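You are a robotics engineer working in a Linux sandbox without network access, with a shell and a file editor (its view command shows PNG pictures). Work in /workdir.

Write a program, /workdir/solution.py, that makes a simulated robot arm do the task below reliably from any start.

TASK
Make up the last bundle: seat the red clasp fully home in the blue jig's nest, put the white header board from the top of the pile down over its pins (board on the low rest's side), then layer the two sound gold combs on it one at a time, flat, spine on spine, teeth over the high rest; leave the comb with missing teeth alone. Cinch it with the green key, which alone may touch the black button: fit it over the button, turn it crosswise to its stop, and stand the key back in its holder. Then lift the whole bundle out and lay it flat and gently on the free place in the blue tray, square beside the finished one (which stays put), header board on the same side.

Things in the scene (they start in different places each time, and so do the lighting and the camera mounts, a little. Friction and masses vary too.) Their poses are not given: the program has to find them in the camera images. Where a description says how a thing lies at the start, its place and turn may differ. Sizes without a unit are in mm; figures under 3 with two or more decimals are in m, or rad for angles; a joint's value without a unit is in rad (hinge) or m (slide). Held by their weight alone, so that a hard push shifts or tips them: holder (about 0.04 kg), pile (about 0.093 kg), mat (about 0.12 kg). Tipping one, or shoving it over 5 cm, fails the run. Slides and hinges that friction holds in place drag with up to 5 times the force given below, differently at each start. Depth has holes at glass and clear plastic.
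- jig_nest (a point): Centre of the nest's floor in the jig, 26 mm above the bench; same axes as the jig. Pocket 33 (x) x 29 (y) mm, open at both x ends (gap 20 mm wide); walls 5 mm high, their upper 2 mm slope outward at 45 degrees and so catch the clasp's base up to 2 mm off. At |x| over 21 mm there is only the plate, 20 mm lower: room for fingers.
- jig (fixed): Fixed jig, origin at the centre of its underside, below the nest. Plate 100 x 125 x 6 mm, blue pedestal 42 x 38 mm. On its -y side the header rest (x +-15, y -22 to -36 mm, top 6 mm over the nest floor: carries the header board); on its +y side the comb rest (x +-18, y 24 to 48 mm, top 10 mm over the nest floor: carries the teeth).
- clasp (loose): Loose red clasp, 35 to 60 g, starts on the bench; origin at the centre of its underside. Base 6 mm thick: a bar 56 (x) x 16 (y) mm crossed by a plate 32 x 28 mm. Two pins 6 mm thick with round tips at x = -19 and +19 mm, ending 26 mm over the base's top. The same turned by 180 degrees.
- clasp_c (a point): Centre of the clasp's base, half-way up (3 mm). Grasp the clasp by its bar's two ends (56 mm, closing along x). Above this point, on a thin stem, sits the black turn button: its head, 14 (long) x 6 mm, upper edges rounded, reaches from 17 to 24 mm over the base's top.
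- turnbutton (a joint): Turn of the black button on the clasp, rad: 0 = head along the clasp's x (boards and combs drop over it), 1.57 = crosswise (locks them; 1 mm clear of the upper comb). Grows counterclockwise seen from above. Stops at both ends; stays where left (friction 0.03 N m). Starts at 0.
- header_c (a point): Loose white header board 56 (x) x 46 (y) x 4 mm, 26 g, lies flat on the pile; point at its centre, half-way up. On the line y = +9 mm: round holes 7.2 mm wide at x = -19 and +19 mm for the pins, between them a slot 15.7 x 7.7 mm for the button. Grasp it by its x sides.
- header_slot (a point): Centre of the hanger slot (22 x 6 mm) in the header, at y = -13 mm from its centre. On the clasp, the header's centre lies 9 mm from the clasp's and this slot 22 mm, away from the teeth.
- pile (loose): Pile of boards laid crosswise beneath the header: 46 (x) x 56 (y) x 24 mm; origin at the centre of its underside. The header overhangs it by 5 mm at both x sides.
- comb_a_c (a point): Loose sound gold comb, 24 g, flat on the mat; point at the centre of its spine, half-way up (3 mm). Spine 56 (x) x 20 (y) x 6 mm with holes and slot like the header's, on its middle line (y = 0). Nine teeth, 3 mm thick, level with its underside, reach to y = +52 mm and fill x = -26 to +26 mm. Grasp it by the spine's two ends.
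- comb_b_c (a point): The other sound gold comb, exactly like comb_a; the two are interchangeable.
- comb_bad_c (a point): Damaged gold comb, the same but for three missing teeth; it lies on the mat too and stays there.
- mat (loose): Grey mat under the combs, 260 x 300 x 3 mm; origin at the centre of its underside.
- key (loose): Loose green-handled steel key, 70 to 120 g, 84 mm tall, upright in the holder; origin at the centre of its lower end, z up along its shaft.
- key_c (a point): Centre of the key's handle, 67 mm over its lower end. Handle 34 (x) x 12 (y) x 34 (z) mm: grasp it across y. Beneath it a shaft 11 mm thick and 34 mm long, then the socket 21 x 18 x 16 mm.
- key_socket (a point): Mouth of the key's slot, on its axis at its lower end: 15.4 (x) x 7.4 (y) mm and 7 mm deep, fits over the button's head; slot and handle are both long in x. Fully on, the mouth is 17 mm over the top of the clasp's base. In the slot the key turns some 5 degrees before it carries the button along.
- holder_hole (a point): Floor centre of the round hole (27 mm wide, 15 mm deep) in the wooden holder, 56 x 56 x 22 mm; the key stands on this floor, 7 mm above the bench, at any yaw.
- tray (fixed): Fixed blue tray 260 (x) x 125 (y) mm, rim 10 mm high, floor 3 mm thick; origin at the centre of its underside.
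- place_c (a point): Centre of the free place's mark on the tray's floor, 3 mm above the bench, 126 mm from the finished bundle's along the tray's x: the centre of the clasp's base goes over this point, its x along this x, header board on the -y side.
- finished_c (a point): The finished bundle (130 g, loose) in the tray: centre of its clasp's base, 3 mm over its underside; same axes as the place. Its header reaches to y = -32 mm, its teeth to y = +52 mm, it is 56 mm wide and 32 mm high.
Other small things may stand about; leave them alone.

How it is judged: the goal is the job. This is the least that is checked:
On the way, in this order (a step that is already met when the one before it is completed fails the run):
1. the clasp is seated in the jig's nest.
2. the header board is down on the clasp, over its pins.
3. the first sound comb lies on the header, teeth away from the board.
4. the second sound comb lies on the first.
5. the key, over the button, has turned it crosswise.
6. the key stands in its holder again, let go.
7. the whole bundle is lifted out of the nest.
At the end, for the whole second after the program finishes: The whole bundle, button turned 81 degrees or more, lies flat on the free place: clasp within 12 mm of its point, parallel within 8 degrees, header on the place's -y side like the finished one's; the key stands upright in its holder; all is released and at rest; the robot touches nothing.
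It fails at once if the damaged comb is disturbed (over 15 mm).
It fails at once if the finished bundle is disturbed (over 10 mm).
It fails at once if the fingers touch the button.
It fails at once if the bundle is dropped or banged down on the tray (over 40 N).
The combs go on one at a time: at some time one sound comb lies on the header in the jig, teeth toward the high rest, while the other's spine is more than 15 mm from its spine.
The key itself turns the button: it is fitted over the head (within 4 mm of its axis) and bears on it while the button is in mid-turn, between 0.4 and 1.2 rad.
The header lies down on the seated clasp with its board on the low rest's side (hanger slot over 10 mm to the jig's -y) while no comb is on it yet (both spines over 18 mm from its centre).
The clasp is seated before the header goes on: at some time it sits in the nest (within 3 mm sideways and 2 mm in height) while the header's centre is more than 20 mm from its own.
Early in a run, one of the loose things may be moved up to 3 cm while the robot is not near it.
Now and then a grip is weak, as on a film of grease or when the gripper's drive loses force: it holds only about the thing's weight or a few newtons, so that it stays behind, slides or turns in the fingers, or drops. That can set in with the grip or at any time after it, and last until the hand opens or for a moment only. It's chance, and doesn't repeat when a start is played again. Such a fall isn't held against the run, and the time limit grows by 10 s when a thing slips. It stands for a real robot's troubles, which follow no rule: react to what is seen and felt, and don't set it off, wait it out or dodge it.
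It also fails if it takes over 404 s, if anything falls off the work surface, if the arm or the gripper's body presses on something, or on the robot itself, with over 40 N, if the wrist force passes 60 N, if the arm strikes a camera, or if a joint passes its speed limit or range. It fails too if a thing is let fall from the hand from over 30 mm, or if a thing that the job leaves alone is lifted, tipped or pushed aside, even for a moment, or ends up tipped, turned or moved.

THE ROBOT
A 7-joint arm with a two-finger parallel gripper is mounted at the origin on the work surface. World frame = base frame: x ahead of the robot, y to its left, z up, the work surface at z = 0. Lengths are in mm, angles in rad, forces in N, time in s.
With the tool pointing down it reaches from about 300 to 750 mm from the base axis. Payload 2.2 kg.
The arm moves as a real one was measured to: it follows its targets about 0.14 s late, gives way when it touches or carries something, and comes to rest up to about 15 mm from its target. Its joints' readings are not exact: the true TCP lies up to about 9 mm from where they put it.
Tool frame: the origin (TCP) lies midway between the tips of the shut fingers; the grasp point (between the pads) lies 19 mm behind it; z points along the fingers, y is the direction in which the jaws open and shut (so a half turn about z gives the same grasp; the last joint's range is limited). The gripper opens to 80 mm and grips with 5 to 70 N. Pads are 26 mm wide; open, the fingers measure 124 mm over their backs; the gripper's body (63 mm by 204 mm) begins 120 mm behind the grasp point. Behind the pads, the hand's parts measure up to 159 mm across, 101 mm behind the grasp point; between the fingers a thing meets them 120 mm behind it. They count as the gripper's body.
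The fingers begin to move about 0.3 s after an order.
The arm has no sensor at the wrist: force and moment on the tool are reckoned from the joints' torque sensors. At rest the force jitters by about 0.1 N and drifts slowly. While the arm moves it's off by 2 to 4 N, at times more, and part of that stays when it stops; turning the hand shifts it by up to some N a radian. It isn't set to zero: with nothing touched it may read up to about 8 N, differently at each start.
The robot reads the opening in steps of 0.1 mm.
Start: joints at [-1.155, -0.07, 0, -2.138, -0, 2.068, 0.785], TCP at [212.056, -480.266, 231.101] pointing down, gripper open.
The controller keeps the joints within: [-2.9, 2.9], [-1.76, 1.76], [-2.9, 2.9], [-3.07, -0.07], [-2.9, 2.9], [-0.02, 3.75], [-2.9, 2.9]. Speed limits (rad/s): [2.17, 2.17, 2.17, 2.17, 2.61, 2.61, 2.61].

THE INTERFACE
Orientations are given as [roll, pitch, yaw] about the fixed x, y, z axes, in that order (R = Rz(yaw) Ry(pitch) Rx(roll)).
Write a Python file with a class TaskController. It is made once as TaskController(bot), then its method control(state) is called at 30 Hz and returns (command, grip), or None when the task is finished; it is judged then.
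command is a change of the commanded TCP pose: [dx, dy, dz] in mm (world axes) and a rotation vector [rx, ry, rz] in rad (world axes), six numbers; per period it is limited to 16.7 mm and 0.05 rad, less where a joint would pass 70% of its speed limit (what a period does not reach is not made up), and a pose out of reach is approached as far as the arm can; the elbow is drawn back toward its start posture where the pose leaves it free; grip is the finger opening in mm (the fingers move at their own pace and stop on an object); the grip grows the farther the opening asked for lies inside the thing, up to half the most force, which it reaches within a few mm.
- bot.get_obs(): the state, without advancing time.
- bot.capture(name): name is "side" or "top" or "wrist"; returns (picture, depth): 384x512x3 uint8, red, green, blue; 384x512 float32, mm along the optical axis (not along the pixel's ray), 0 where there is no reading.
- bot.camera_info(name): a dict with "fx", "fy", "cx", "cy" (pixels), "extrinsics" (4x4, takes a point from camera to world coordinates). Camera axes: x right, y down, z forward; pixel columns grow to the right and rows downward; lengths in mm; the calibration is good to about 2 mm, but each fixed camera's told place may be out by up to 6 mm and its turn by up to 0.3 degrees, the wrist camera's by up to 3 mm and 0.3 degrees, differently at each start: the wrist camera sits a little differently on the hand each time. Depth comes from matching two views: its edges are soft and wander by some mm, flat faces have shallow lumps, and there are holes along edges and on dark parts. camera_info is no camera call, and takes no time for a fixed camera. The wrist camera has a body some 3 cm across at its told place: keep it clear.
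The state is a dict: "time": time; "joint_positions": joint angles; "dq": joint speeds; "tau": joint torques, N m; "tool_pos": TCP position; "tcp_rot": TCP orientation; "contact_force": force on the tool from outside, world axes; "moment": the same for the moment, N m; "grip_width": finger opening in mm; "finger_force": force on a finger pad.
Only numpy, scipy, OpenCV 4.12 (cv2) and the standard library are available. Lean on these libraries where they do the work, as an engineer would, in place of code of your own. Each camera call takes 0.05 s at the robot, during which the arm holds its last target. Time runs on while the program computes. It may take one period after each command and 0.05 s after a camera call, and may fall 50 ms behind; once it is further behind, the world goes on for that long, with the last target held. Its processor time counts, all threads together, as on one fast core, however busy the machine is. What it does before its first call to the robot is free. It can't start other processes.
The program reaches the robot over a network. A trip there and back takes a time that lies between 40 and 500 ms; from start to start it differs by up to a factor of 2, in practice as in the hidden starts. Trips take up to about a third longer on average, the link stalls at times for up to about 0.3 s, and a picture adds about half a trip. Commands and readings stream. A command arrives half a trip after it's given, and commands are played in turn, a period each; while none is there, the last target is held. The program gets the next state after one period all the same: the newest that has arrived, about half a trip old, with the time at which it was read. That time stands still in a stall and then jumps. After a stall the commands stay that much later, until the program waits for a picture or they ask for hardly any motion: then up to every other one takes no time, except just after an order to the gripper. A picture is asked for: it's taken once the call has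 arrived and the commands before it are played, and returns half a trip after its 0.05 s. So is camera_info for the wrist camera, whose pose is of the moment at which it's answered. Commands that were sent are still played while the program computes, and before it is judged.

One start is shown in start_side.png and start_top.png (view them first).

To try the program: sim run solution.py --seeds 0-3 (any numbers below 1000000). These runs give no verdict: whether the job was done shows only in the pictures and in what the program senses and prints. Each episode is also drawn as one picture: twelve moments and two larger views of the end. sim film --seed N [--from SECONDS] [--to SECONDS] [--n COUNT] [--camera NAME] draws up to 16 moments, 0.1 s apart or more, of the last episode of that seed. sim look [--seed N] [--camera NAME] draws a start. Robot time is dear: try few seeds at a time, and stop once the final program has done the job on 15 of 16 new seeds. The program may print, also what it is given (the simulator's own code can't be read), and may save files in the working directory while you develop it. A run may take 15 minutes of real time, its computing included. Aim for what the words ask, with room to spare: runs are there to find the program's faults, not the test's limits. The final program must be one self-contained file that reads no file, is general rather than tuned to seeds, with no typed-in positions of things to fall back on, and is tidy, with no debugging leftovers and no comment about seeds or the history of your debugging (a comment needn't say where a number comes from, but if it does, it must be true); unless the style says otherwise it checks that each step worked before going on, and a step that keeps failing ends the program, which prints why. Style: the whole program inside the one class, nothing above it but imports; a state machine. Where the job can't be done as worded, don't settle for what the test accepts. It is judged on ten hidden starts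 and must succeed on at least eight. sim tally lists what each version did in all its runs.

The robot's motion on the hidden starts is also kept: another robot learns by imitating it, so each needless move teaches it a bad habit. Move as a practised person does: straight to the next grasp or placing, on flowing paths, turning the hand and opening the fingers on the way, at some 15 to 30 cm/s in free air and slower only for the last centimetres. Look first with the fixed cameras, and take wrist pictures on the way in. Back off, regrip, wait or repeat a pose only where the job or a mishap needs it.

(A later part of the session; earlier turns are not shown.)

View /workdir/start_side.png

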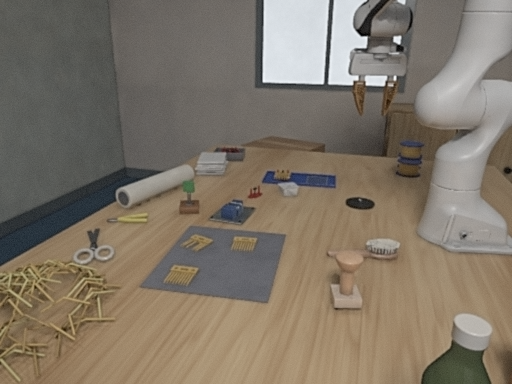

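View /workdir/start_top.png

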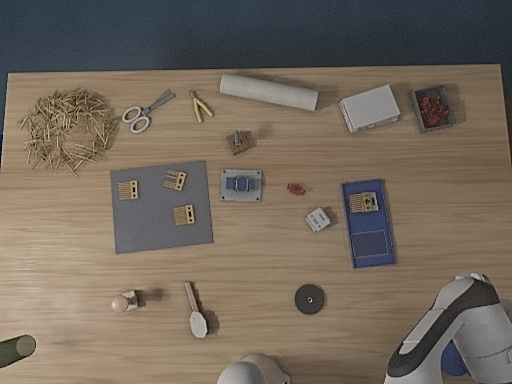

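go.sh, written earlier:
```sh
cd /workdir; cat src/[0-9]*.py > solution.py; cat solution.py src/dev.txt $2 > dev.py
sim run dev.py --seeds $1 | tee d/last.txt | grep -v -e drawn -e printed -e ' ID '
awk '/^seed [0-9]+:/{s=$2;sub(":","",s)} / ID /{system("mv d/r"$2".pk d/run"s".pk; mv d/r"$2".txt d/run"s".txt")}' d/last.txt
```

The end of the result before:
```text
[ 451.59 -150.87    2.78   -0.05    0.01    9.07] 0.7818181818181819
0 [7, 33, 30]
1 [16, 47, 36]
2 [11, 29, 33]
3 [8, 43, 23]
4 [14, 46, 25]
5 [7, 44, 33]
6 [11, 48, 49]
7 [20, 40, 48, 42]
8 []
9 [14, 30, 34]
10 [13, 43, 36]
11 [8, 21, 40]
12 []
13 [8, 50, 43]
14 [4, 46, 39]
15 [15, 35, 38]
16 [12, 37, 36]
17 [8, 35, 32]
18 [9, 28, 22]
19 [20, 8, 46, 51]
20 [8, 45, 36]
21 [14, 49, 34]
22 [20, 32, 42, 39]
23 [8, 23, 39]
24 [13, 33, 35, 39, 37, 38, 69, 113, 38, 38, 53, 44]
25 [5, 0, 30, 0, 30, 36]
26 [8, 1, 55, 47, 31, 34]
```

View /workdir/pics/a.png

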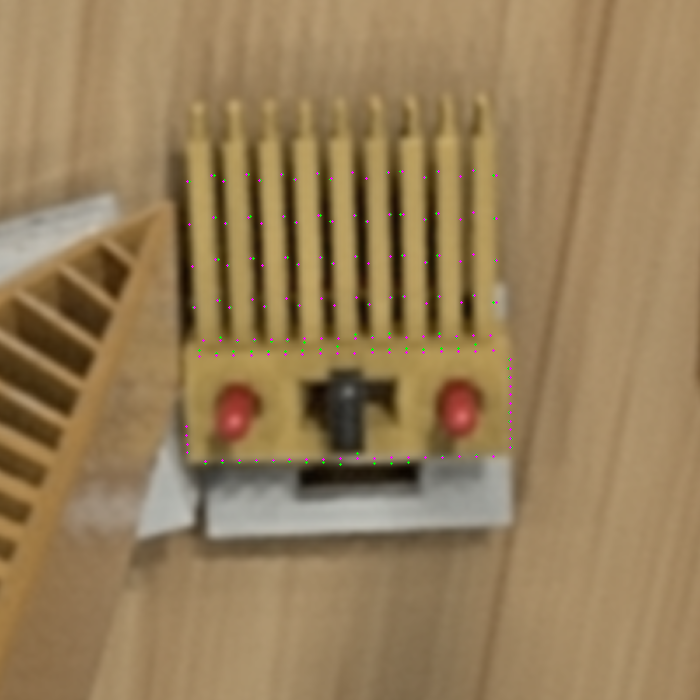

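```bash
cd /workdir && python3 - <<'E'
from ed import *
rep('''        if best[1] < 0.9 and step.part in ("comb", "bundle"):       # it may be out by one tooth
            best = self.best([best, *(self.fit(view, step.part, best[0] @ self.pose([x, 0, 0]), slack=3) for x in (-6, 6))])
''','')
rep("len(self.in_fingers_way(view, part)) > 25","len(self.in_fingers_way(part)) > 2")
method('in_fingers_way','''    def in_fingers_way(self, part):
        """Points, in the part's frame, of whatever stands where the fingers would come down beside it."""
        stack = self.apply(self.known["jig"], np.mgrid[-28:29:4, -32:53:4, 40:41].reshape(3, -1).T)
        points = self.apply(np.linalg.inv(part), np.vstack([self.skyline, stack]))
        x, y, z = points.T
        return points[(z > 14) & (abs(y) < 17) & (abs(x) < 40 + 0.3 * z)]
''')
rep('''    def state_search(''','''    def state_slide_clear(self):
        """Press the shut fingers on a flat part that has fallen beside something, and slide it away."""
        part = self.known[self.step.name]
        away = -np.sign(self.in_fingers_way(part)[:, 0].mean()) * np.r_[part[:2, 0], 0, 0, 0]
        touch = self.grasp_aim(part, 0.11) + 12 * away + self.step.top * self.UP
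        self.grip = 0.0
        yield from self.wait_until(lambda: self.now["grip_width"] < 45, 2)
        yield from self.close_in(touch + 2 * self.UP, self.aim[2])
        yield from self.lower_until_stopped(touch[2] - 10, 25, 10)
        yield from self.glide(self.aim + 35 * away, 1.2)
        yield from self.glide(self.aim + 20 * self.UP)
        self.known[self.step.name] = self.pose(part[:3, 3] + 35 * away[:3], self.yaw_of(part))
        return "approach"

    def state_search(''')
rep('''without the arm and the key."""''','''without the arm, the key and the clasp."""''')
rep('''        beside_key = np.linalg.norm(points[:, :2] - self.known["key"][:2, 3], axis=1) > 45
''','''        staying = cdist(points[:, :2], [self.known[name][:2, 3] for name in ("key", "clasp")]).min(1) > 45
''');rep("& beside_key]","& staying]")
E
sed -i 's/v=C.make_view.*in_fingers_way(v,f\[3\])))/r.append(len(C.in_fingers_way(f[3])))/; 3,4d' t1.py
python3 - <<'E'
s=open('/workdir/t1.py').read()
s=s.replace("    r=[]\n","""    r=[]
    if not seen:continue
    tv=C.make_view(*D['V'][0]);C.known={k:C.search(tv,k)[0][0] for k in('key','clasp','jig')};C.skyline=C.standing_points(tv)
    J=[f for f in D['F'] if f[1] in('jig','plate')][-1][3];C.skyline[:,:2]+=(J-C.known['jig'])[:2]@[0,5,0,1];C.known['jig']=J
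""")
open('/workdir/t1.py','w').write(s)
E
python3 t1.py; sed -i 's/DROP=(0,1,2,3,6)/DROP=(3,)/' inj2.txt; bash go.sh 24-24 inj2.txt;  awk '/second comb approach/{p=1} p' d/run24.txt | cut -c1-200 | head -30
```

```text
0 [0, 0, 0]
1 [0, 0, 0]
2 [0, 0, 0]
3 [0, 0, 0]
4 [0, 0, 0]
5 [0, 0, 0]
6 [0, 0, 0]
7 [0, 0, 0, 0]
9 [0, 0, 0]
10 [0, 0, 0]
11 [0, 0, 0]
13 [0, 0, 0]
14 [0, 0, 0]
15 [0, 0, 0]
16 [0, 0, 0]
17 [0, 0, 0]
18 [0, 0, 0]
19 [0, 0, 0, 0]
20 [0, 0, 0]
21 [0, 0, 0]
22 [0, 0, 0, 0]
23 [0, 0, 0]
24 [0, 0, 0, 0, 0, 0, 26, 28, 17, 12, 9, 7]
25 [0, 0, 0, 0, 0, 0]
26 [0, 0, 0, 0, 0, 0]
seed 24: ran (96.2 s, 2.74 s of it while the program computed)
  peaks (forces smoothed over 0.04 s; joint_speed as a share of its limit): {'wrist_N': 7.69, 'joint_speed': 0.59}
    second comb: it left the fingers; trying again.
    second comb: there is no room for the fingers; trying again.
1 run
36.7 == second comb approach w 52.7 f 35 firm [582.1  31.7  39.4]
40.1    fit 7 comb 0.99 [ 492.8  243.6    5.3    0.     0.  -104.4] d [-1.2  2.2  2.3  0.  -0.  -0.4] inhand [-2.6 -1.6 49.7] dq 0.001
40.1 == second comb grasp w 70.0 f 0 firm [494.9 241.4  55.1]
41.8 == second comb carry w 70.0 f 0 closing [493.4 244.2   7. ]
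44.3 == second comb recover w 51.7 f 0 unsure [573.8  50.1  79.4]
44.5 == second comb approach w 50.3 f 0 unsure [580.4  33.3  79.5]
46.8    fit 8 comb 0.41 [540.3 123.5   1.2   0.   -0.  -47.4] d [ 1.4 -8.3  1.2 -0.  -0.   2.2] inhand [-4.3  7.2 68.4] dq 0.002
46.8    fit 8 comb 0.85 [543.4 114.9   6.6   0.   -0.1 -41.5] d [ 0.3 -1.2  0.  -0.1 -0.1 -2.4] inhand [-7.6 15.7 63. ] dq 0.002
46.8 == second comb slide_clear w 70.0 f 0 unsure [539.  131.8  69.6]
51.6    lower [-1.2 -0.7 37.1 -0.   0.1 -0.1] [ 3.   0.3  7.2  0.1 -0.3 -0.1] over lowest 7.2 dF [-1.1  2.2  4.1] trim [0.  0.6 0.2] lag 0.56
53.4 == second comb approach w 0.5 f 1 unsure [512.8 145.6   9.4]
55.2    fit 9 comb 0.97 [519.5 137.5   3.6   0.    0.1 -43.3] d [ 2.3 -0.6 -3.   0.1  0.  -1.8] inhand [ 0.7  1.  67.2] dq 0.003
55.2 == second comb grasp w 69.8 f 0 unsure [518.3 137.7  70.9]
57.2 == second comb carry w 70.0 f 0 closing [520.6 137.    5.9]
59.5    fit 10 plate 0.98 [582.2  28.9   2.7  -0.3  -0.2   0.2] d [ 0.   0.   0.3 -0.   0.  -0. ] inhand [-1.2  0.1 77.3] dq 0.003
59.5    fit 10 comb 0.74 [582.2  30.6  78.6   0.3   0.3   0.5] d [0.  1.  1.  0.2 0.2 0.3] inhand [0.6 0.  1.3] dq 0.003
59.5 == second comb insert w 52.4 f 35 firm [582.2  30.   79.9]
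61.9    lower [-0.1  0.6 10.9  0.  -0.   0.1] [ 0.9  0.1  4.3  0.  -0.3  0. ] over lowest 4.3 dF [ 0.2 -1.1  1.2] trim [ 0.1  0.5 -0. ] lag 0.56
61.9 == second comb release w 52.5 f 35 firm [582.9  28.7  46.8]
62.3 == key approach w 52.5 f 35 firm [582.9  28.7  46.8]
64.7    fit 11 key 0.53 [715.2  67.1  10.3   0.    0.  121.1] d [ 2.2 -5.4  3.3 -0.  -0.  -0.9] inhand [ -6.2  -0.2 107.2] dq 0.002
64.7    fit 11 key 0.80 [712.7  66.7  10.6   0.    0.1 148.4] d [-0.7  2.8  3.6 -0.1 -0.1  1.4] inhand [ -5.3  -2.5 106.8] dq 0.002
64.7    fit 11 key 0.80 [712.7  66.7  10.5   0.    0.1 148.5] d [-0.7  2.8  3.5 -0.1 -0.1  5.5] inhand [ -5.3  -2.6 107. ] dq 0.002
64.7    fit 11 key 0.83 [712.7  66.7  10.7   0.    0.1 148.5] d [-0.7  2.8  3.7 -0.1 -0.1 -2.5] inhand [ -5.3  -2.5 106.8] dq 0.002
64.7 == key grasp w 36.0 f 0 firm [712.1  72.7 117.4]
67.1 == key carry w 36.0 f 0 closing [712.5  66.9  62.4]
70.9    fit 12 plate 0.99 [581.9  27.9   2.8  -0.1  -0.5   0. ] d [-0.3 -1.   0.1  0.   0.  -0.2] inhand [ -0.9   0.1 123.8] dq 0.011
70.9    fit 12 key 0.76 [582.7  27.1  75.   -0.2   0.9   0.2] d [-0.  -1.   0.  -0.1  0.9  0. ] inhand [-0.2  1.  51.6] dq 0.011
70.9 == key insert w 10.1 f 35 firm [582.8  28.1 126.6]
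73.2    lower [ 0.2 -0.1 11.   0.   0.   0.1] [ 0.5  0.   3.3  0.1 -0.2  0. ] over lowest 3.3 dF [-0.9 -0.5  2.1] trim [-0.1  0.2  0.6] lag 0.54
```

```bash
cd /workdir && python3 - <<'E'
from ed import *
import re
rep('''    A state machine takes each step of the job through
        approach -> grasp -> carry -> insert -> release      (the key: ... insert -> turn -> carry ...)
    and goes to recover when a thing leaves the fingers. A state is a generator that yields once
    a period and returns the next state's name. Lengths are in mm and angles in rad.
''','''    After a survey with the top camera, a state machine takes each step of the job through
        approach -> grasp -> carry -> insert -> release      (the key: ... insert -> turn -> carry ...)
    Mishaps lead through renew_grip, lay_down, recover, search, slide_clear or swivel, and a step
    that keeps failing ends the program. A state is a generator that yields once a period and
    returns the next state's name. Lengths are in mm and angles in rad.
''')
rep('''        grip_at: the TCP in the part's frame; grip_yaw: the hand's yaw less the part's; top: the part's height;
        period: the turn after which it fits again; hover: where the target is looked at;
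        entry: where it first meets the target; seat: where it ends.
''','''        hover: where the target is looked at; entry: where the part first meets it; seat: where it ends;
        grip_at: the TCP in the part's frame; grip_yaw: the hand's yaw less the part's;
        width: the part's between the pads; opening: the fingers' before and after; top: the part's height;
        period: the turn after which it fits again; play: how closely it is lined up before it goes down;
        aside: the seat's y in the target's frame (the finished clasp lies to the -y of the mark's middle).
''')
# regroup the methods of the states file
s=open('src/10_states.py').read()
parts=re.split(r'(?m)^(?=    def )',s)[1:];M={re.match(r'    def (\w+)',p)[1]:p.rstrip()+'\n\n' for p in parts}
def sec(t,names): return '    # '+'-'*66+' '+t+'\n\n'+''.join(M.pop(n) for n in names.split())
out=sec('states','state_survey state_approach state_grasp state_carry state_insert state_turn state_release')
out+=sec('states for mishaps','state_renew_grip state_lay_down state_recover state_search state_slide_clear state_swivel')
out+=sec('actions shared by the states','look_from_above close_fingers regrip let_go put_back feel_for_fit finish_step')
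out+=sec('planning and checking','grasp_aim placing_yaws placing_aim is_seated on_button is_wanted in_fingers_way')
out+=sec('measuring','read_tray standing_points locate measure_target measure_held calibrate_mount')
assert not M,M.keys()
open('src/10_states.py','w').write(out)
E
cat src/[0-9]*.py > solution.py; awk 'length>120{print FNR": "$0}' solution.py; python3 - <<'E'
import re,ast
s=open('/workdir/solution.py').read()
for n in set(re.findall(r'def (\w+)',s))|set(re.findall(r'\b[A-Z][A-Z_]{2,}\b',s))|set(re.findall(r'self\.(\w+)',s)):
    if len(re.findall(r'\b'+n+r'\b',s))<2 and not n.startswith('state_'):print('once',n)
for f in ast.walk(ast.parse(s)):
    if isinstance(f,ast.FunctionDef):
        st={x.id for x in ast.walk(f) if isinstance(x,ast.Name) and isinstance(x.ctx,ast.Store)}|{a.arg for a in f.args.args};ld={x.id for x in ast.walk(f) if isinstance(x,ast.Name) and isinstance(x.ctx,ast.Load)}
        if st-ld-{'_'}:print(f.name,st-ld)
E
```

```text
127:             just_lifted = self.state == "carry" and np.linalg.norm(self.now["tool_pos"][:2] - self.picked_from[:2, 3]) < 15
477:                 and abs(offset[2, 3] - step.seat) < 2 and self.tilt_of(offset) < 0.13 and (square or step.part == "key"))
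503:         """Note the finished bundle, the free place's mark turned like it, and at which side of the mark the tray ends."""
558:         """The held part's pose and how well it fits. In a weak grip it may have pitched or slid, so that is searched."""
675:         dq, self.sliding, change = outcome(brentq(lambda s: commanded_elbow @ (outcome(s)[2] - elbow_pull), -1, 1, xtol=1e-7))
678:         change /= max(1, np.linalg.norm(twist[:3]) / 16, np.linalg.norm(twist[3:]) / 0.049, max(abs(change) / self.JOINT_STEP))
934:                     points[-1] += radius * outward / np.linalg.norm(outward) * np.sign(outward @ (a - [0, 0, (bottom + top) / 2]))
940:                    "header": [(-23, 23, -15, -8, 4), (-23, 23, 8, 10, 4), (16, 23, -28, -16, 4), (-23, -16, -28, -16, 4)],
945:                    "plate": [(35, 44, -40, 48, 6), (-44, -35, -40, 48, 6), (-30, 30, 58, 61, 6), (-30, 30, -53, -46, 6)],
once control
once MORPH_CLOSE
once INTER_LINEAR
once CC_STAT_AREA
once __init__
once ZXY
wrist_angle {'self'}
face_samples {'self'}
project {'self'}
rays {'self'}
```

```bash
cd /workdir && python3 - <<'E'
from ed import *
rep('np.linalg.norm(self.now["tool_pos"][:2] - self.picked_from[:2, 3]) < 15','self.gap(self.read_hand(self.now), self.picked_from) < 15')
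rep('''        square = step.target == "holder" or abs''','''        square = step.part == "key" or abs''')
rep(''' and (square or step.part == "key"))''',' and square)')
rep("Note the finished bundle, the free place's mark turned like it, and at which side of the mark the tray ends.","Note the finished bundle, the free place's mark turned like it, and on which side the tray ends.")
rep("The held part's pose and how well it fits. In a weak grip it may have pitched or slid, so that is searched.","The held part's pose and how well it fits. In a weak grip it may have pitched or slid.")
rep('''        dq, self.sliding, change = outcome(brentq(lambda s: commanded_elbow @ (outcome(s)[2] - elbow_pull), -1, 1, xtol=1e-7))
''','''        elbow_swing = brentq(lambda swing: commanded_elbow @ (outcome(swing)[2] - elbow_pull), -1, 1, xtol=1e-7)
        dq, self.sliding, change = outcome(elbow_swing)
''')
rep('''        twist = commanded_tcp @ change
        change /= max(1, np.linalg.norm(twist[:3]) / 16, np.linalg.norm(twist[3:]) / 0.049, max(abs(change) / self.JOINT_STEP))
''','''        shift, turn = np.linalg.norm((commanded_tcp @ change).reshape(2, 3), axis=1)
        change /= max(1, shift / 16, turn / 0.049, max(abs(change) / self.JOINT_STEP))
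''')
rep('''                    points[-1] += radius * outward / np.linalg.norm(outward) * np.sign(outward @ (a - [0, 0, (bottom + top) / 2]))
''','''                    outward *= np.sign(outward @ (a - [0, 0, (bottom + top) / 2]))
                    points[-1] += radius * outward / np.linalg.norm(outward)
''')
rep('''(-23, 23, 8, 10, 4), (16''','''(-23, 23, 8, 10, 4),
                              (16''')
rep('''(-44, -35, -40, 48, 6), (-30''','''(-44, -35, -40, 48, 6),
                             (-30''')
for n in 'wrist_angle face_samples project rays'.split(): rep('    def %s(self, '%n,'    @staticmethod\n    def %s('%n)
E
cat src/[0-9]*.py > solution.py; awk 'length>120{print FNR": "$0}' solution.py; python3 toptest.py | cut -c1-150 | tail -48; bash go.sh 100-103; python3 ends.py 100 101 102 103
```

View /workdir/pics/e.png

```text
d/run19.pk |cl 0.87 |he 0.82   26 |co 0.82 0.78 0.76 0.38 [6.4 8.5 8.7] |ke 0.73 |ji 0.86  -14 |tr 0.91    2
d/run2.pk |cl 0.86 |he 0.81  -18 |co 0.83 0.83 0.74 0.26 [6.1 9.6 9.7] |ke 0.57 |ji 0.78  -14 |tr 0.90    0
d/run20.pk |cl 0.86 |he 0.85 0.63  -22 |co 0.85 0.82 0.75 0.28 [ 6.7 10.1 11. ] |ke 0.69 |ji 0.86    0 |tr 0.90   -6
d/run21.pk |cl 0.86 |he 0.85 0.24    6 |co 0.84 0.84 0.73 0.15 [6.6 8.9 9. ] |ke 0.68 |ji 0.88  -14 |tr 0.90 -178
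d/run22.pk |cl 0.87 |he 0.79 0.48   -6 |co 0.88 0.82 0.77 0.13 [ 5.7  9.4 10. ] |ke 0.68 |ji 0.79    6 |tr 0.85 -176
d/run23.pk |cl 0.85 |he 0.80   26 |co 0.83 0.82 0.76 0.34 [6.4 9.2 9.4] |ke 0.62 |ji 0.88  -14 |tr 0.91  178
d/run24.pk |cl 0.87 |he 0.77 0.23  -24 |co 0.84 0.83 0.74 0.41 [5.2 9.1 9.8] |ke 0.58 |ji 0.85    0 |tr 0.87 -176
d/run25.pk |cl 0.86 |he 0.81 0.14    4 |co 0.87 0.82 0.73 [5.9 8.6 8.9] |ke 0.61 |ji 0.79 0.37   -4 |tr 0.85 -178
d/run26.pk |cl 0.89 |he 0.83 0.18   28 |co 0.84 0.83 0.75 0.22 [ 6.2  9.5 10. ] |ke 0.57 |ji 0.85    6 |tr 0.89    6
d/run3.pk |cl 0.83 |he 0.82 0.12    6 |co 0.83 0.82 0.72 0.48 [6.7 9.5 9.7] |ke 0.58 |ji 0.86    2 |tr 0.88    6
d/run4.pk |cl 0.87 |he 0.81   26 |co 0.82 0.80 0.71 0.31 [6.5 9.4 9.7] |ke 0.56 |ji 0.88  -14 |tr 0.91    0
d/run5.pk |cl 0.85 |he 0.78 0.21  -12 |co 0.85 0.83 0.74 0.21 [ 5.7  9.9 10.6] |ke 0.56 |ji 0.80   -8 |tr 0.89  176
d/run6.pk |cl 0.88 |he 0.85 0.55   -2 |co 0.85 0.82 0.77 0.29 [5.9 7.7 8.5] |ke 0.65 |ji 0.80   -2 |tr 0.87    8
d/run7.pk |cl 0.84 |he 0.83    0 |co 0.84 0.83 0.75 [6.1 8.3 8.9] |ke 0.69 |ji 0.86   12 |tr 0.90    8
d/run8.pk |cl 0.86 |he 0.81 0.16    4 |co 0.82 0.80 0.73 0.28 [5.7 7.5 8. ] |ke 0.66 0.09 |ji 0.85  -14 |tr 0.86    8
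d/run9.pk |cl 0.83 |he 0.79 0.16   16 |co 0.83 0.80 0.73 0.52 [ 6.2  8.9 10. ] |ke 0.56 |ji 0.84   10 |tr 0.88  172
look_10.png |cl 0.86 |he 0.81    6 |co 0.84 0.82 0.77 0.47 [5.8 8.7 9.8] |ke 0.64 |ji 0.87  -14 |tr 0.90   -8
look_11.png |cl 0.81 |he 0.80    6 |co 0.84 0.83 0.74 0.43 [6.5 9.3 9.8] |ke 0.62 0.14 |ji 0.80  -18 |tr 0.86  178
look_12.png |cl 0.87 |he 0.82  -44 |co 0.84 0.83 0.73 0.31 [ 6.   9.5 10.2] |ke 0.60 0.13 |ji 0.84  -18 |tr 0.90  -10
look_13.png |cl 0.89 |he 0.85    2 |co 0.85 0.81 0.75 [5.  8.8 9.3] |ke 0.51 |ji 0.87   -8 |tr 0.92    0
look_14.png |cl 0.89 |he 0.82 0.59  -10 |co 0.85 0.85 0.75 0.19 [ 6.  10.1 10.1] |ke 0.58 |ji 0.81   12 |tr 0.91    4
look_15.png |cl 0.86 |he 0.83 0.33    0 |co 0.84 0.82 0.72 [7.  9.1 9.5] |ke 0.66 |ji 0.86  -18 |tr 0.91  172
look_16.png |cl 0.85 |he 0.79   -6 |co 0.84 0.81 0.74 0.47 [ 6.   9.6 10.2] |ke 0.65 |ji 0.87   -6 |tr 0.89 -176
look_17.png |cl 0.90 |he 0.84 0.22    2 |co 0.85 0.84 0.78 0.34 [6.  8.9 9.3] |ke 0.60 |ji 0.83   -4 |tr 0.88  170
look_18.png |cl 0.88 |he 0.79 0.58   20 |co 0.84 0.75 0.70 0.41 [5.5 8.4 9.7] |ke 0.71 0.27 |ji 0.83  -16 |tr 0.92   -4
look_19.png |cl 0.87 |he 0.82   30 |co 0.82 0.78 0.77 0.18 [6.5 8.3 8.7] |ke 0.73 |ji 0.86  -16 |tr 0.91    2
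/look_2.png |cl 0.86 |he 0.82 0.58  -18 |co 0.83 0.82 0.75 0.26 [ 6.2  9.6 10.2] |ke 0.57 |ji 0.77  -16 |tr 0.88    0
look_20.png |cl 0.86 |he 0.85 0.62  -22 |co 0.85 0.82 0.74 0.29 [ 6.8 10.1 11. ] |ke 0.65 |ji 0.85    0 |tr 0.90   -6
look_21.png |cl 0.86 |he 0.85 0.23   10 |co 0.85 0.84 0.74 0.15 [6.6 8.8 9. ] |ke 0.68 |ji 0.88  -12 |tr 0.88 -176
look_22.png |cl 0.87 |he 0.79 0.49   -6 |co 0.87 0.81 0.77 0.13 [ 5.8  9.2 10. ] |ke 0.68 |ji 0.80    6 |tr 0.86 -176
look_23.png |cl 0.85 |he 0.80 0.58   24 |co 0.83 0.81 0.76 0.34 [6.4 9.1 9.3] |ke 0.60 |ji 0.87  -16 |tr 0.88  178
look_24.png |cl 0.87 |he 0.77 0.24  -26 |co 0.84 0.83 0.76 0.30 [5.2 9.  9.7] |ke 0.57 |ji 0.85  178 |tr 0.86 -178
look_25.png |cl 0.86 |he 0.81 0.16    0 |co 0.87 0.81 0.73 [5.9 8.5 8.8] |ke 0.58 |ji 0.81 0.39   -4 |tr 0.84 -178
look_26.png |cl 0.88 |he 0.82 0.18   24 |co 0.84 0.83 0.75 0.19 [ 6.2  9.9 10. ] |ke 0.55 |ji 0.86    6 |tr 0.88    2
look_27.png |cl 0.89 |he 0.82 0.20    6 |co 0.86 0.82 0.76 0.35 [5.1 8.2 9.1] |ke 0.65 |ji 0.81  172 |tr 0.90    2
look_28.png |cl 0.86 |he 0.78   14 |co 0.86 0.81 0.70 0.36 [ 6.5  9.9 10.5] |ke 0.74 |ji 0.87   10 |tr 0.87  178
look_29.png |cl 0.91 |he 0.79 0.18   42 |co 0.85 0.85 0.75 0.47 [5.5 8.4 9.4] |ke 0.60 |ji 0.84   -8 |tr 0.90    8
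/look_3.png |cl 0.83 |he 0.82 0.53    6 |co 0.83 0.81 0.72 0.46 [6.6 9.3 9.9] |ke 0.55 |ji 0.85    0 |tr 0.88    4
look_30.png |cl 0.87 |he 0.81   32 |co 0.85 0.81 0.77 0.45 [6.2 8.8 9. ] |ke 0.61 |ji 0.85    4 |tr 0.91  174
look_31.png |cl 0.88 |he 0.78 0.09   24 |co 0.85 0.85 0.76 0.39 [ 6.   9.8 10. ] |ke 0.51 |ji 0.85   -4 |tr 0.91   -8
look_32.png |cl 0.87 |he 0.79 0.54   22 |co 0.84 0.81 0.78 0.25 [ 6.  10.4 11. ] |ke 0.68 |ji 0.88   -6 |tr 0.92    8
look_33.png |cl 0.88 |he 0.78 0.61  -34 |co 0.85 0.85 0.77 0.45 [6.5 9.5 9.9] |ke 0.64 |ji 0.87  -10 |tr 0.91    6
/look_4.png |cl 0.87 |he 0.82   26 |co 0.82 0.79 0.72 0.39 [6.3 8.6 9.5] |ke 0.55 0.18 |ji 0.86  -16 |tr 0.91   -2
/look_5.png |cl 0.85 |he 0.79 0.61   -6 |co 0.85 0.84 0.74 0.22 [ 5.8  9.9 10.6] |ke 0.54 |ji 0.80   -8 |tr 0.87  176
/look_6.png |cl 0.88 |he 0.85 0.55   -4 |co 0.85 0.82 0.77 0.33 [5.8 7.7 8.4] |ke 0.65 |ji 0.79   -6 |tr 0.87    6
/look_7.png |cl 0.84 |he 0.83   -6 |co 0.83 0.83 0.76 0.19 [6.  8.2 8.9] |ke 0.70 0.10 |ji 0.85   12 |tr 0.91    6
/look_8.png |cl 0.86 |he 0.82 0.17    2 |co 0.82 0.80 0.73 0.28 [5.6 7.5 8. ] |ke 0.63 0.07 |ji 0.85  -16 |tr 0.86    6
/look_9.png |cl 0.82 |he 0.79 0.17   16 |co 0.83 0.80 0.73 0.51 [6.2 8.7 9.8] |ke 0.53 |ji 0.83   12 |tr 0.86  174
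seed 100: ran (87.78 s, 3.29 s of it while the program computed)
  peaks (forces smoothed over 0.04 s; joint_speed as a share of its limit): {'wrist_N': 8.56, 'joint_speed': 0.53}
    clasp: it hangs askew in the fingers; trying again.
    key: the grip is weak; trying again.
    key: it left the fingers; trying again.
    bundle: the grip is weak; trying again.
seed 101: ran (73.09 s, 1.7 s of it while the program computed)
  peaks (forces smoothed over 0.04 s; joint_speed as a share of its limit): {'wrist_N': 11.65, 'joint_speed': 0.5}
seed 102: ran (80.1 s, 2.38 s of it while the program computed)
  peaks (forces smoothed over 0.04 s; joint_speed as a share of its limit): {'wrist_N': 8.78, 'joint_speed': 0.51}
    clasp: the grip is weak; trying again.
seed 103: ran (77.79 s, 2.46 s of it while the program computed)
  peaks (forces smoothed over 0.04 s; joint_speed as a share of its limit): {'wrist_N': 11.85, 'joint_speed': 0.5}
4 run
```

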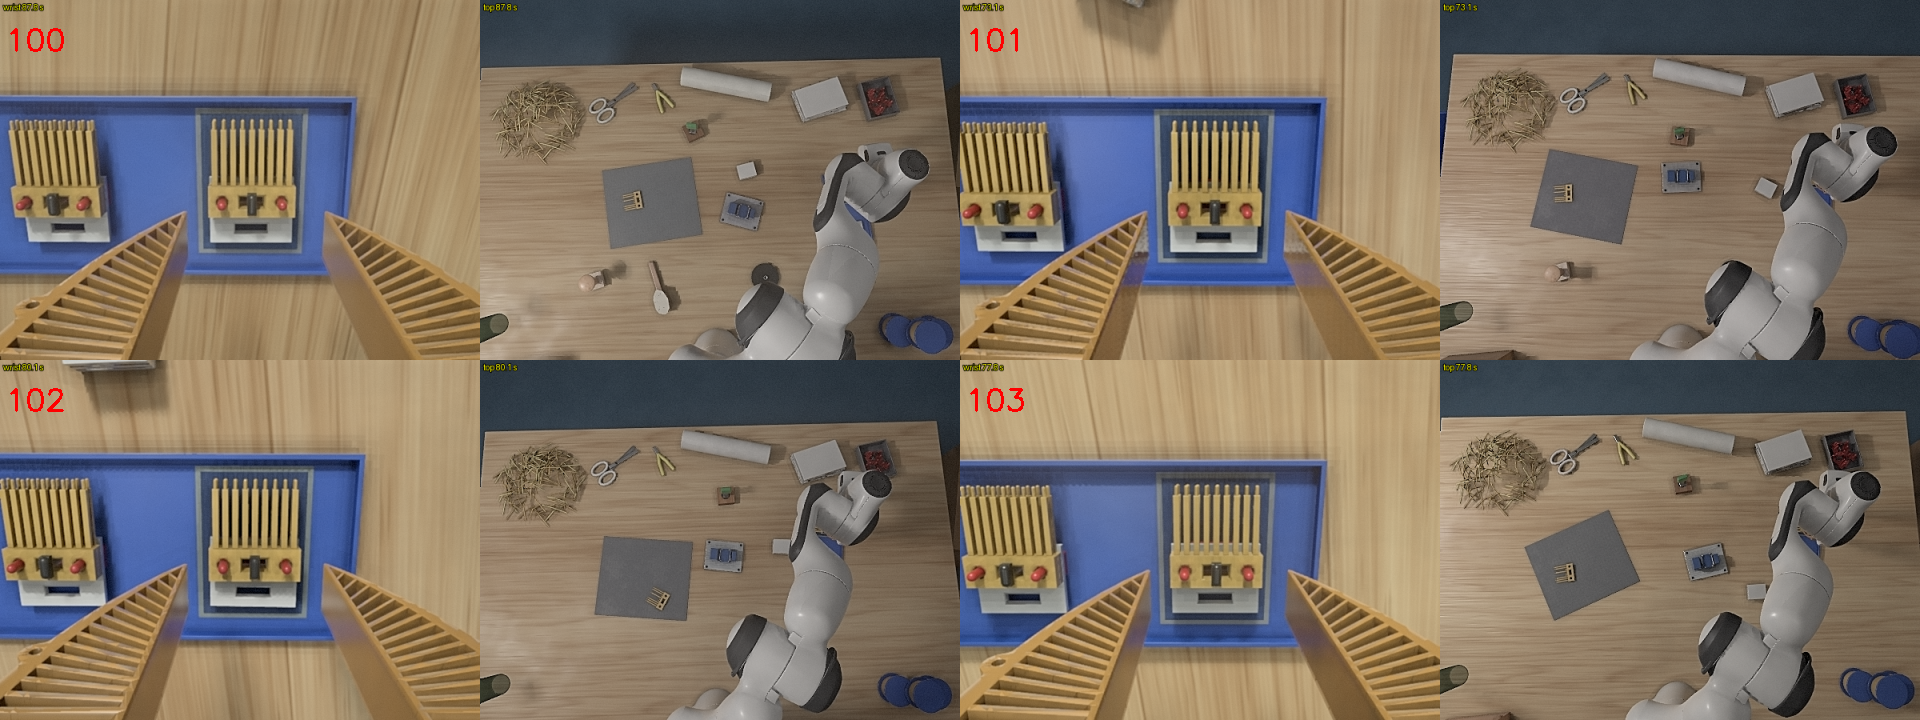

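```bash
cd /workdir && head -24 d/run100.txt | cut -c1-190; grep -A8 "key renew" d/run100.txt | cut -c1-190; cat > t2.py <<'E'
from vt2 import *
import glob
D=load(100);ims=[]
for i in (2,4):
    v=C.make_view(*D['V'][i]);F=[f for f in D['F'] if f[0]==i and f[1]=='clasp'];ims.append(overlay(v,[('clasp',F[0][3])],90,600));ims.append(overlay(v,[],90,600,(265,230)))
    print([(round(f[4],2),len(C.face_depths(v,'clasp',f[3],2)[0]),len(C.face_depths(v,'clasp',f[3],120)[0])) for f in F])
grid(ims,4,'pics/a.png')
for n in sorted(int(f[5:-3]) for f in glob.glob('d/run*.pk')):
    D=load(n);seen={}
    for f in D['F']:
        if f[6]=='carry' and f[1] in('clasp','header','comb','key','bundle'):seen.setdefault(f[0],f)
    s=''
    for f in seen.values():
        v=C.make_view(*D['V'][f[0]]);s+=' %s %.2f %d/%d'%(f[1][:2],f[4],len(C.face_depths(v,f[1],f[3],2)[0]),len(C.face_depths(v,f[1],f[3],120)[0]))
    print(n,s)
E
python3 t2.py
```

View /workdir/pics/a.png

```text
0.0 == clasp survey w 80.5 f 0 closing [ 212.  -480.2  231.3]
0.1 == clasp approach w 80.5 f 0 closing [ 212.  -480.2  231.3]
4.1    fit 1 clasp 0.96 [ 565.9 -237.2    3.9    0.     0.    76.6] d [-1.1  4.   3.9  0.   0.  -1.4] inhand [-1.6 -3.1 54.9] dq 0.033
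4.1 == clasp grasp w 74.0 f 0 closing [ 566.8 -240.4   58.8]
6.2    lower [-0.9  0.7 12.6  0.   0.  -0. ] [ 0.5 -0.2  4.6 -0.1 -0.  -0.1] over lowest 4.6 dF [-0.1  2.3  7.6] trim [-0.2 -0.8 -0.1] lag 0.33
6.8 == clasp carry w 68.6 f 0 closing [ 566.  -237.     3.5]
9.6    fit 2 jig 0.94 [ 431.2 -101.6    1.3   -0.3   -0.4  -16. ] d [ 2.4  0.2  1.3  0.  -0.   0. ] inhand [ 1.5  2.4 51.7] dq 0.029
9.6    fit 2 jig 0.67 [433.4 -93.9   1.3   0.3   0.4 164. ] d [ 4.6  7.8  1.3  0.  -0.  -0. ] inhand [ 9.4  2.4 51.7] dq 0.029
9.6    fit 2 clasp 0.42 [ 426.7 -100.5   53.    -0.4    0.1  164. ] d [-1.7  2.   0.9  0.4 -0.2  0. ] inhand [ 1.3 -2.2  0.1] dq 0.029
9.6    fit 2 clasp 0.63 [ 426.7 -100.2   53.5    5.3    0.1  164. ] d [-1.7  2.3  1.4  1.5 -0.5  0. ] inhand [ 1.6 -2.3 -0.4] dq 0.029
9.6    fit 2 clasp 0.61 [ 426.9 -101.1   52.3   -7.7    0.1  163.7] d [-1.6  1.2  0.2  0.6 -0.2 -0.3] inhand [ 0.8 -1.8  0.8] dq 0.029
9.6 == clasp lay_down w 52.4 f 35 firm [ 428.5 -102.4   53.1]
13.3    lower [-11.8  13.    1.6  -0.1   0.    7.6] [ 0.4  0.9  0.6  0.1 -0.1 -0.1] over lowest 0.6 dF [-2.1 -1.3  1.6] trim [-0.   0.  -0.1] lag 0.34
13.8 == clasp approach w 52.4 f 35 firm [ 566.3 -236.3    3.9]
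15.3    fit 3 clasp 0.80 [ 567.  -235.1    3.3    0.     0.    76.3] d [ 1.3  2.   0.4 -0.   0.  -0.3] inhand [ 0.7 -1.3 73.8] dq 0.007
15.3    fit 3 clasp 0.80 [ 567.  -235.1    3.4    0.     0.    76.3] d [-0.9 -0.1 -0.5 -0.   0.   0. ] inhand [ 0.7 -1.3 73.8] dq 0.007
15.3    fit 3 clasp 0.78 [ 567.  -235.1    3.3    0.     0.    76.1] d [-0.9 -0.1 -0.6 -0.   0.   3.9] inhand [ 0.7 -1.3 73.8] dq 0.007
15.3    fit 3 clasp 0.80 [ 567.  -235.1    3.3    0.     0.    76.3] d [-0.9 -0.1 -0.5 -0.   0.  -3.9] inhand [ 0.7 -1.3 73.8] dq 0.007
15.3    fit 3 clasp 0.84 [ 567.5 -235.2    3.2    0.     0.    74.5] d [-0.4 -0.2 -0.6  0.   0.   6.3] inhand [ 1.1 -1.3 73.9] dq 0.007
15.3 == clasp grasp w 74.0 f 0 firm [ 566.1 -236.4   77.1]
17.5 == clasp carry w 73.6 f 0 closing [ 567.8 -234.8    5.2]
20.4    fit 4 jig 0.92 [ 431.2 -101.8    1.3   -0.3   -0.4  -16. ] d [ 2.4 -0.1  1.3  0.  -0.  -0. ] inhand [ 0.9  2.5 52.7] dq 0.017
20.4    fit 4 jig 0.67 [433.4 -94.2   1.4   0.3   0.4 163.9] d [ 4.6  7.6  1.4  0.  -0.  -0.1] inhand [ 8.9  2.5 52.6] dq 0.017
20.4    fit 4 clasp 0.65 [ 426.5 -101.3   52.4    0.6    0.2  164.2] d [-2.   0.8  0.4 -0.5  0.   0.3] inhand [ 0.  -2.1  1.6] dq 0.017
56.2 == key renew_grip w 11.4 f 11 unsure [704.3  57.5  62.2]
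56.6 == key recover w 7.2 f 0 unsure [702.9  56.  101. ]
56.9 == key approach w 6.3 f 0 unsure [696.6  52.7 123.6]
58.1    fit 12 key 0.85 [704.5  57.3  10.5   0.1   0.1   6.9] d [ 0.3 -0.6  0.1  0.1  0.1 -0. ] inhand [  0.6   1.6 125. ] dq 0.003
58.1    fit 12 key 0.85 [704.6  57.3  10.5   0.1   0.1   6.7] d [ 0.2 -0.6 -0.1  0.1  0.1 -2.8] inhand [  0.6   1.7 125. ] dq 0.003
58.1 == key grasp w 36.0 f 0 unsure [703.9  58.7 135.6]
60.2 == key carry w 31.3 f 0 closing [704.6  56.7  61.9]
63.0    fit 13 plate 0.95 [431.5 -98.7   2.3  -0.3  -0.4 -16. ] d [-2.1  3.1  1.   0.   0.  -0.1] inhand [ -3.2  -2.9 122.8] dq 0.012
63.0    fit 13 key 0.68 [ 433.9 -102.1   73.9    0.1    0.4  -16. ] d [ 0.2  0.2  0.2  0.   0.4 -0.1] inhand [ 0.1 -0.3 51.2] dq 0.012
[(np.float64(0.42), 47, 69), (np.float64(0.42), 47, 69), (np.float64(0.63), 44, 69), (np.float64(0.61), 41, 69), (np.float64(0.51), 33, 69), (np.float64(0.53), 35, 70), (np.float64(0.38), 33, 69), (np.float64(0.4), 29, 70), (np.float64(0.36), 37, 70), (np.float64(0.24), 30, 70)]
[(np.float64(0.65), 47, 69)]
0  cl 0.85 49/70 he 0.80 137/137 co 0.90 70/70 co 0.85 68/70 ke 0.77 34/34 ke 0.80 29/33 bu 0.87 104/105
1  cl 0.71 48/70 he 0.69 140/140 co 0.90 68/70 co 0.85 70/70 ke 0.71 35/35 ke 0.87 34/34 ke 0.83 35/35 ke 0.86 32/32 ke 0.86 32/32 ke 0.81 33/33 ke 0.86 34/35 ke 0.83 35/35
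2  cl 0.76 49/70 he 0.78 134/140 co 0.87 70/70 co 0.82 70/70 ke 0.87 35/35 ke 0.81 35/35 bu 0.80 102/105
3  cl 0.82 48/70 he 0.69 139/139 co 0.86 70/70 co 0.87 70/70 ke 0.76 22/22 ke 0.84 35/35 ke 0.77 35/35 ke 0.83 31/31 bu 0.91 102/104
4  cl 0.81 46/70 he 0.79 140/140 co 0.92 67/67 co 0.82 70/70 ke 0.94 30/31 ke 0.81 35/35 bu 0.91 102/105
5  cl 0.65 49/70 he 0.86 139/140 co 0.91 70/70 co 0.79 70/70 ke 0.77 34/34 ke 0.89 25/28 bu 0.93 104/104
6  cl 0.83 50/70 he 0.86 138/139 co 0.83 53/70 co 0.89 60/70 ke 0.59 27/27 ke 0.58 10/31 ke 0.80 26/33 ke 0.76 33/33 ke 0.80 34/34 bu 0.80 102/105
7  cl 0.87 47/68 he 0.79 138/139 co 0.91 70/70 co 0.80 60/70 ke 0.83 23/23 ke 0.81 35/35 bu 0.60 104/105
8 
9  cl 0.83 49/69 he 0.68 137/139 co 0.88 70/70 co 0.79 70/70 ke 0.82 35/35 ke 0.86 35/35 bu 0.80 100/105
10  cl 0.78 49/70 he 0.93 140/140 co 0.89 70/70 co 0.89 70/70 ke 0.80 26/26 ke 0.84 35/35 bu 0.65 104/104
11  cl 0.67 50/70 he 0.83 139/140 co 0.93 70/70 co 0.80 69/70 ke 0.84 34/34 ke 0.77 35/35 bu 0.85 104/105
12 
13  cl 0.81 49/69 he 0.77 138/140 co 0.90 70/70 co 0.79 70/70 ke 0.85 26/26 ke 0.91 35/35 bu 0.82 104/105
14  cl 0.85 48/69 he 0.81 137/140 co 0.85 69/70 co 0.72 70/70 ke 0.86 31/31 ke 0.82 33/33 bu 0.89 102/105
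15  cl 0.54 50/70 he 0.78 140/140 co 0.85 70/70 co 0.83 70/70 ke 0.75 34/34 ke 0.71 35/35 bu 0.93 105/105
16  cl 0.88 47/70 he 0.83 137/138 co 0.92 70/70 co 0.87 70/70 ke 0.75 33/33 ke 0.79 34/34 bu 0.84 100/105
17  cl 0.72 50/70 he 0.84 138/138 co 0.89 70/70 co 0.87 70/70 ke 0.80 31/31 ke 0.90 34/34 bu 0.76 105/105
18  cl 0.79 44/70 he 0.76 136/137 co 0.83 70/70 co 0.85 70/70 ke 0.87 29/29 ke 0.85 35/35 bu 0.76 104/105
19  cl 0.80 49/69 he 0.84 140/140 co 0.85 70/70 co 0.86 69/70 ke 0.73 30/30 ke 0.77 35/35 bu 0.87 103/104
20  cl 0.83 50/70 he 0.75 140/140 co 0.82 70/70 co 0.81 70/70 ke 0.79 35/35 ke 0.80 35/35 bu 0.65 102/104
21  cl 0.85 45/70 he 0.77 140/140 co 0.90 70/70 co 0.88 69/69 ke 0.78 35/35 ke 0.80 34/35 bu 0.80 105/105
22  cl 0.85 46/68 he 0.84 139/139 co 0.93 70/70 co 0.85 67/67 ke 0.78 35/35 ke 0.61 31/34 bu 0.75 104/104
23  cl 0.89 50/70 he 0.66 135/138 co 0.87 70/70 co 0.82 70/70 ke 0.77 33/33 ke 0.65 28/31 bu 0.75 102/103
24  cl 0.81 47/67 he 0.85 139/140 co 0.89 69/70 co 0.74 66/70 ke 0.76 34/34 ke 0.80 34/35 bu 0.73 105/105
25  cl 0.54 19/68 cl 0.62 39/69 he 0.43 0/139 he 0.63 138/139 co 0.90 67/70 co 0.78 70/70 ke 0.72 32/32 ke 0.78 35/35 bu 0.87 103/104
26  cl 0.38 0/68 cl 0.88 46/69 he 0.41 0/134 he 0.73 135/139 co 0.97 70/70 co 0.78 70/70 ke 0.81 26/26 ke 0.70 35/35 bu 0.91 103/104
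100  cl 0.42 47/69 cl 0.65 47/69 he 0.69 135/139 co 0.91 70/70 co 0.90 70/70 ke 0.68 35/35 ke 0.70 34/35 bu 0.87 105/105
101  cl 0.81 50/70 he 0.84 140/140 co 0.89 70/70 co 0.83 70/70 ke 0.88 35/35 ke 0.88 35/35 bu 0.87 101/104
102  cl 0.86 47/69 he 0.89 139/139 co 0.77 70/70 co 0.81 68/70 ke 0.89 35/35 ke 0.87 34/35 bu 0.80 102/105
103  cl 0.85 47/70 he 0.73 140/140 co 0.85 62/70 co 0.85 70/70 ke 0.74 31/31 ke 0.84 35/35 bu 0.65 103/105
```

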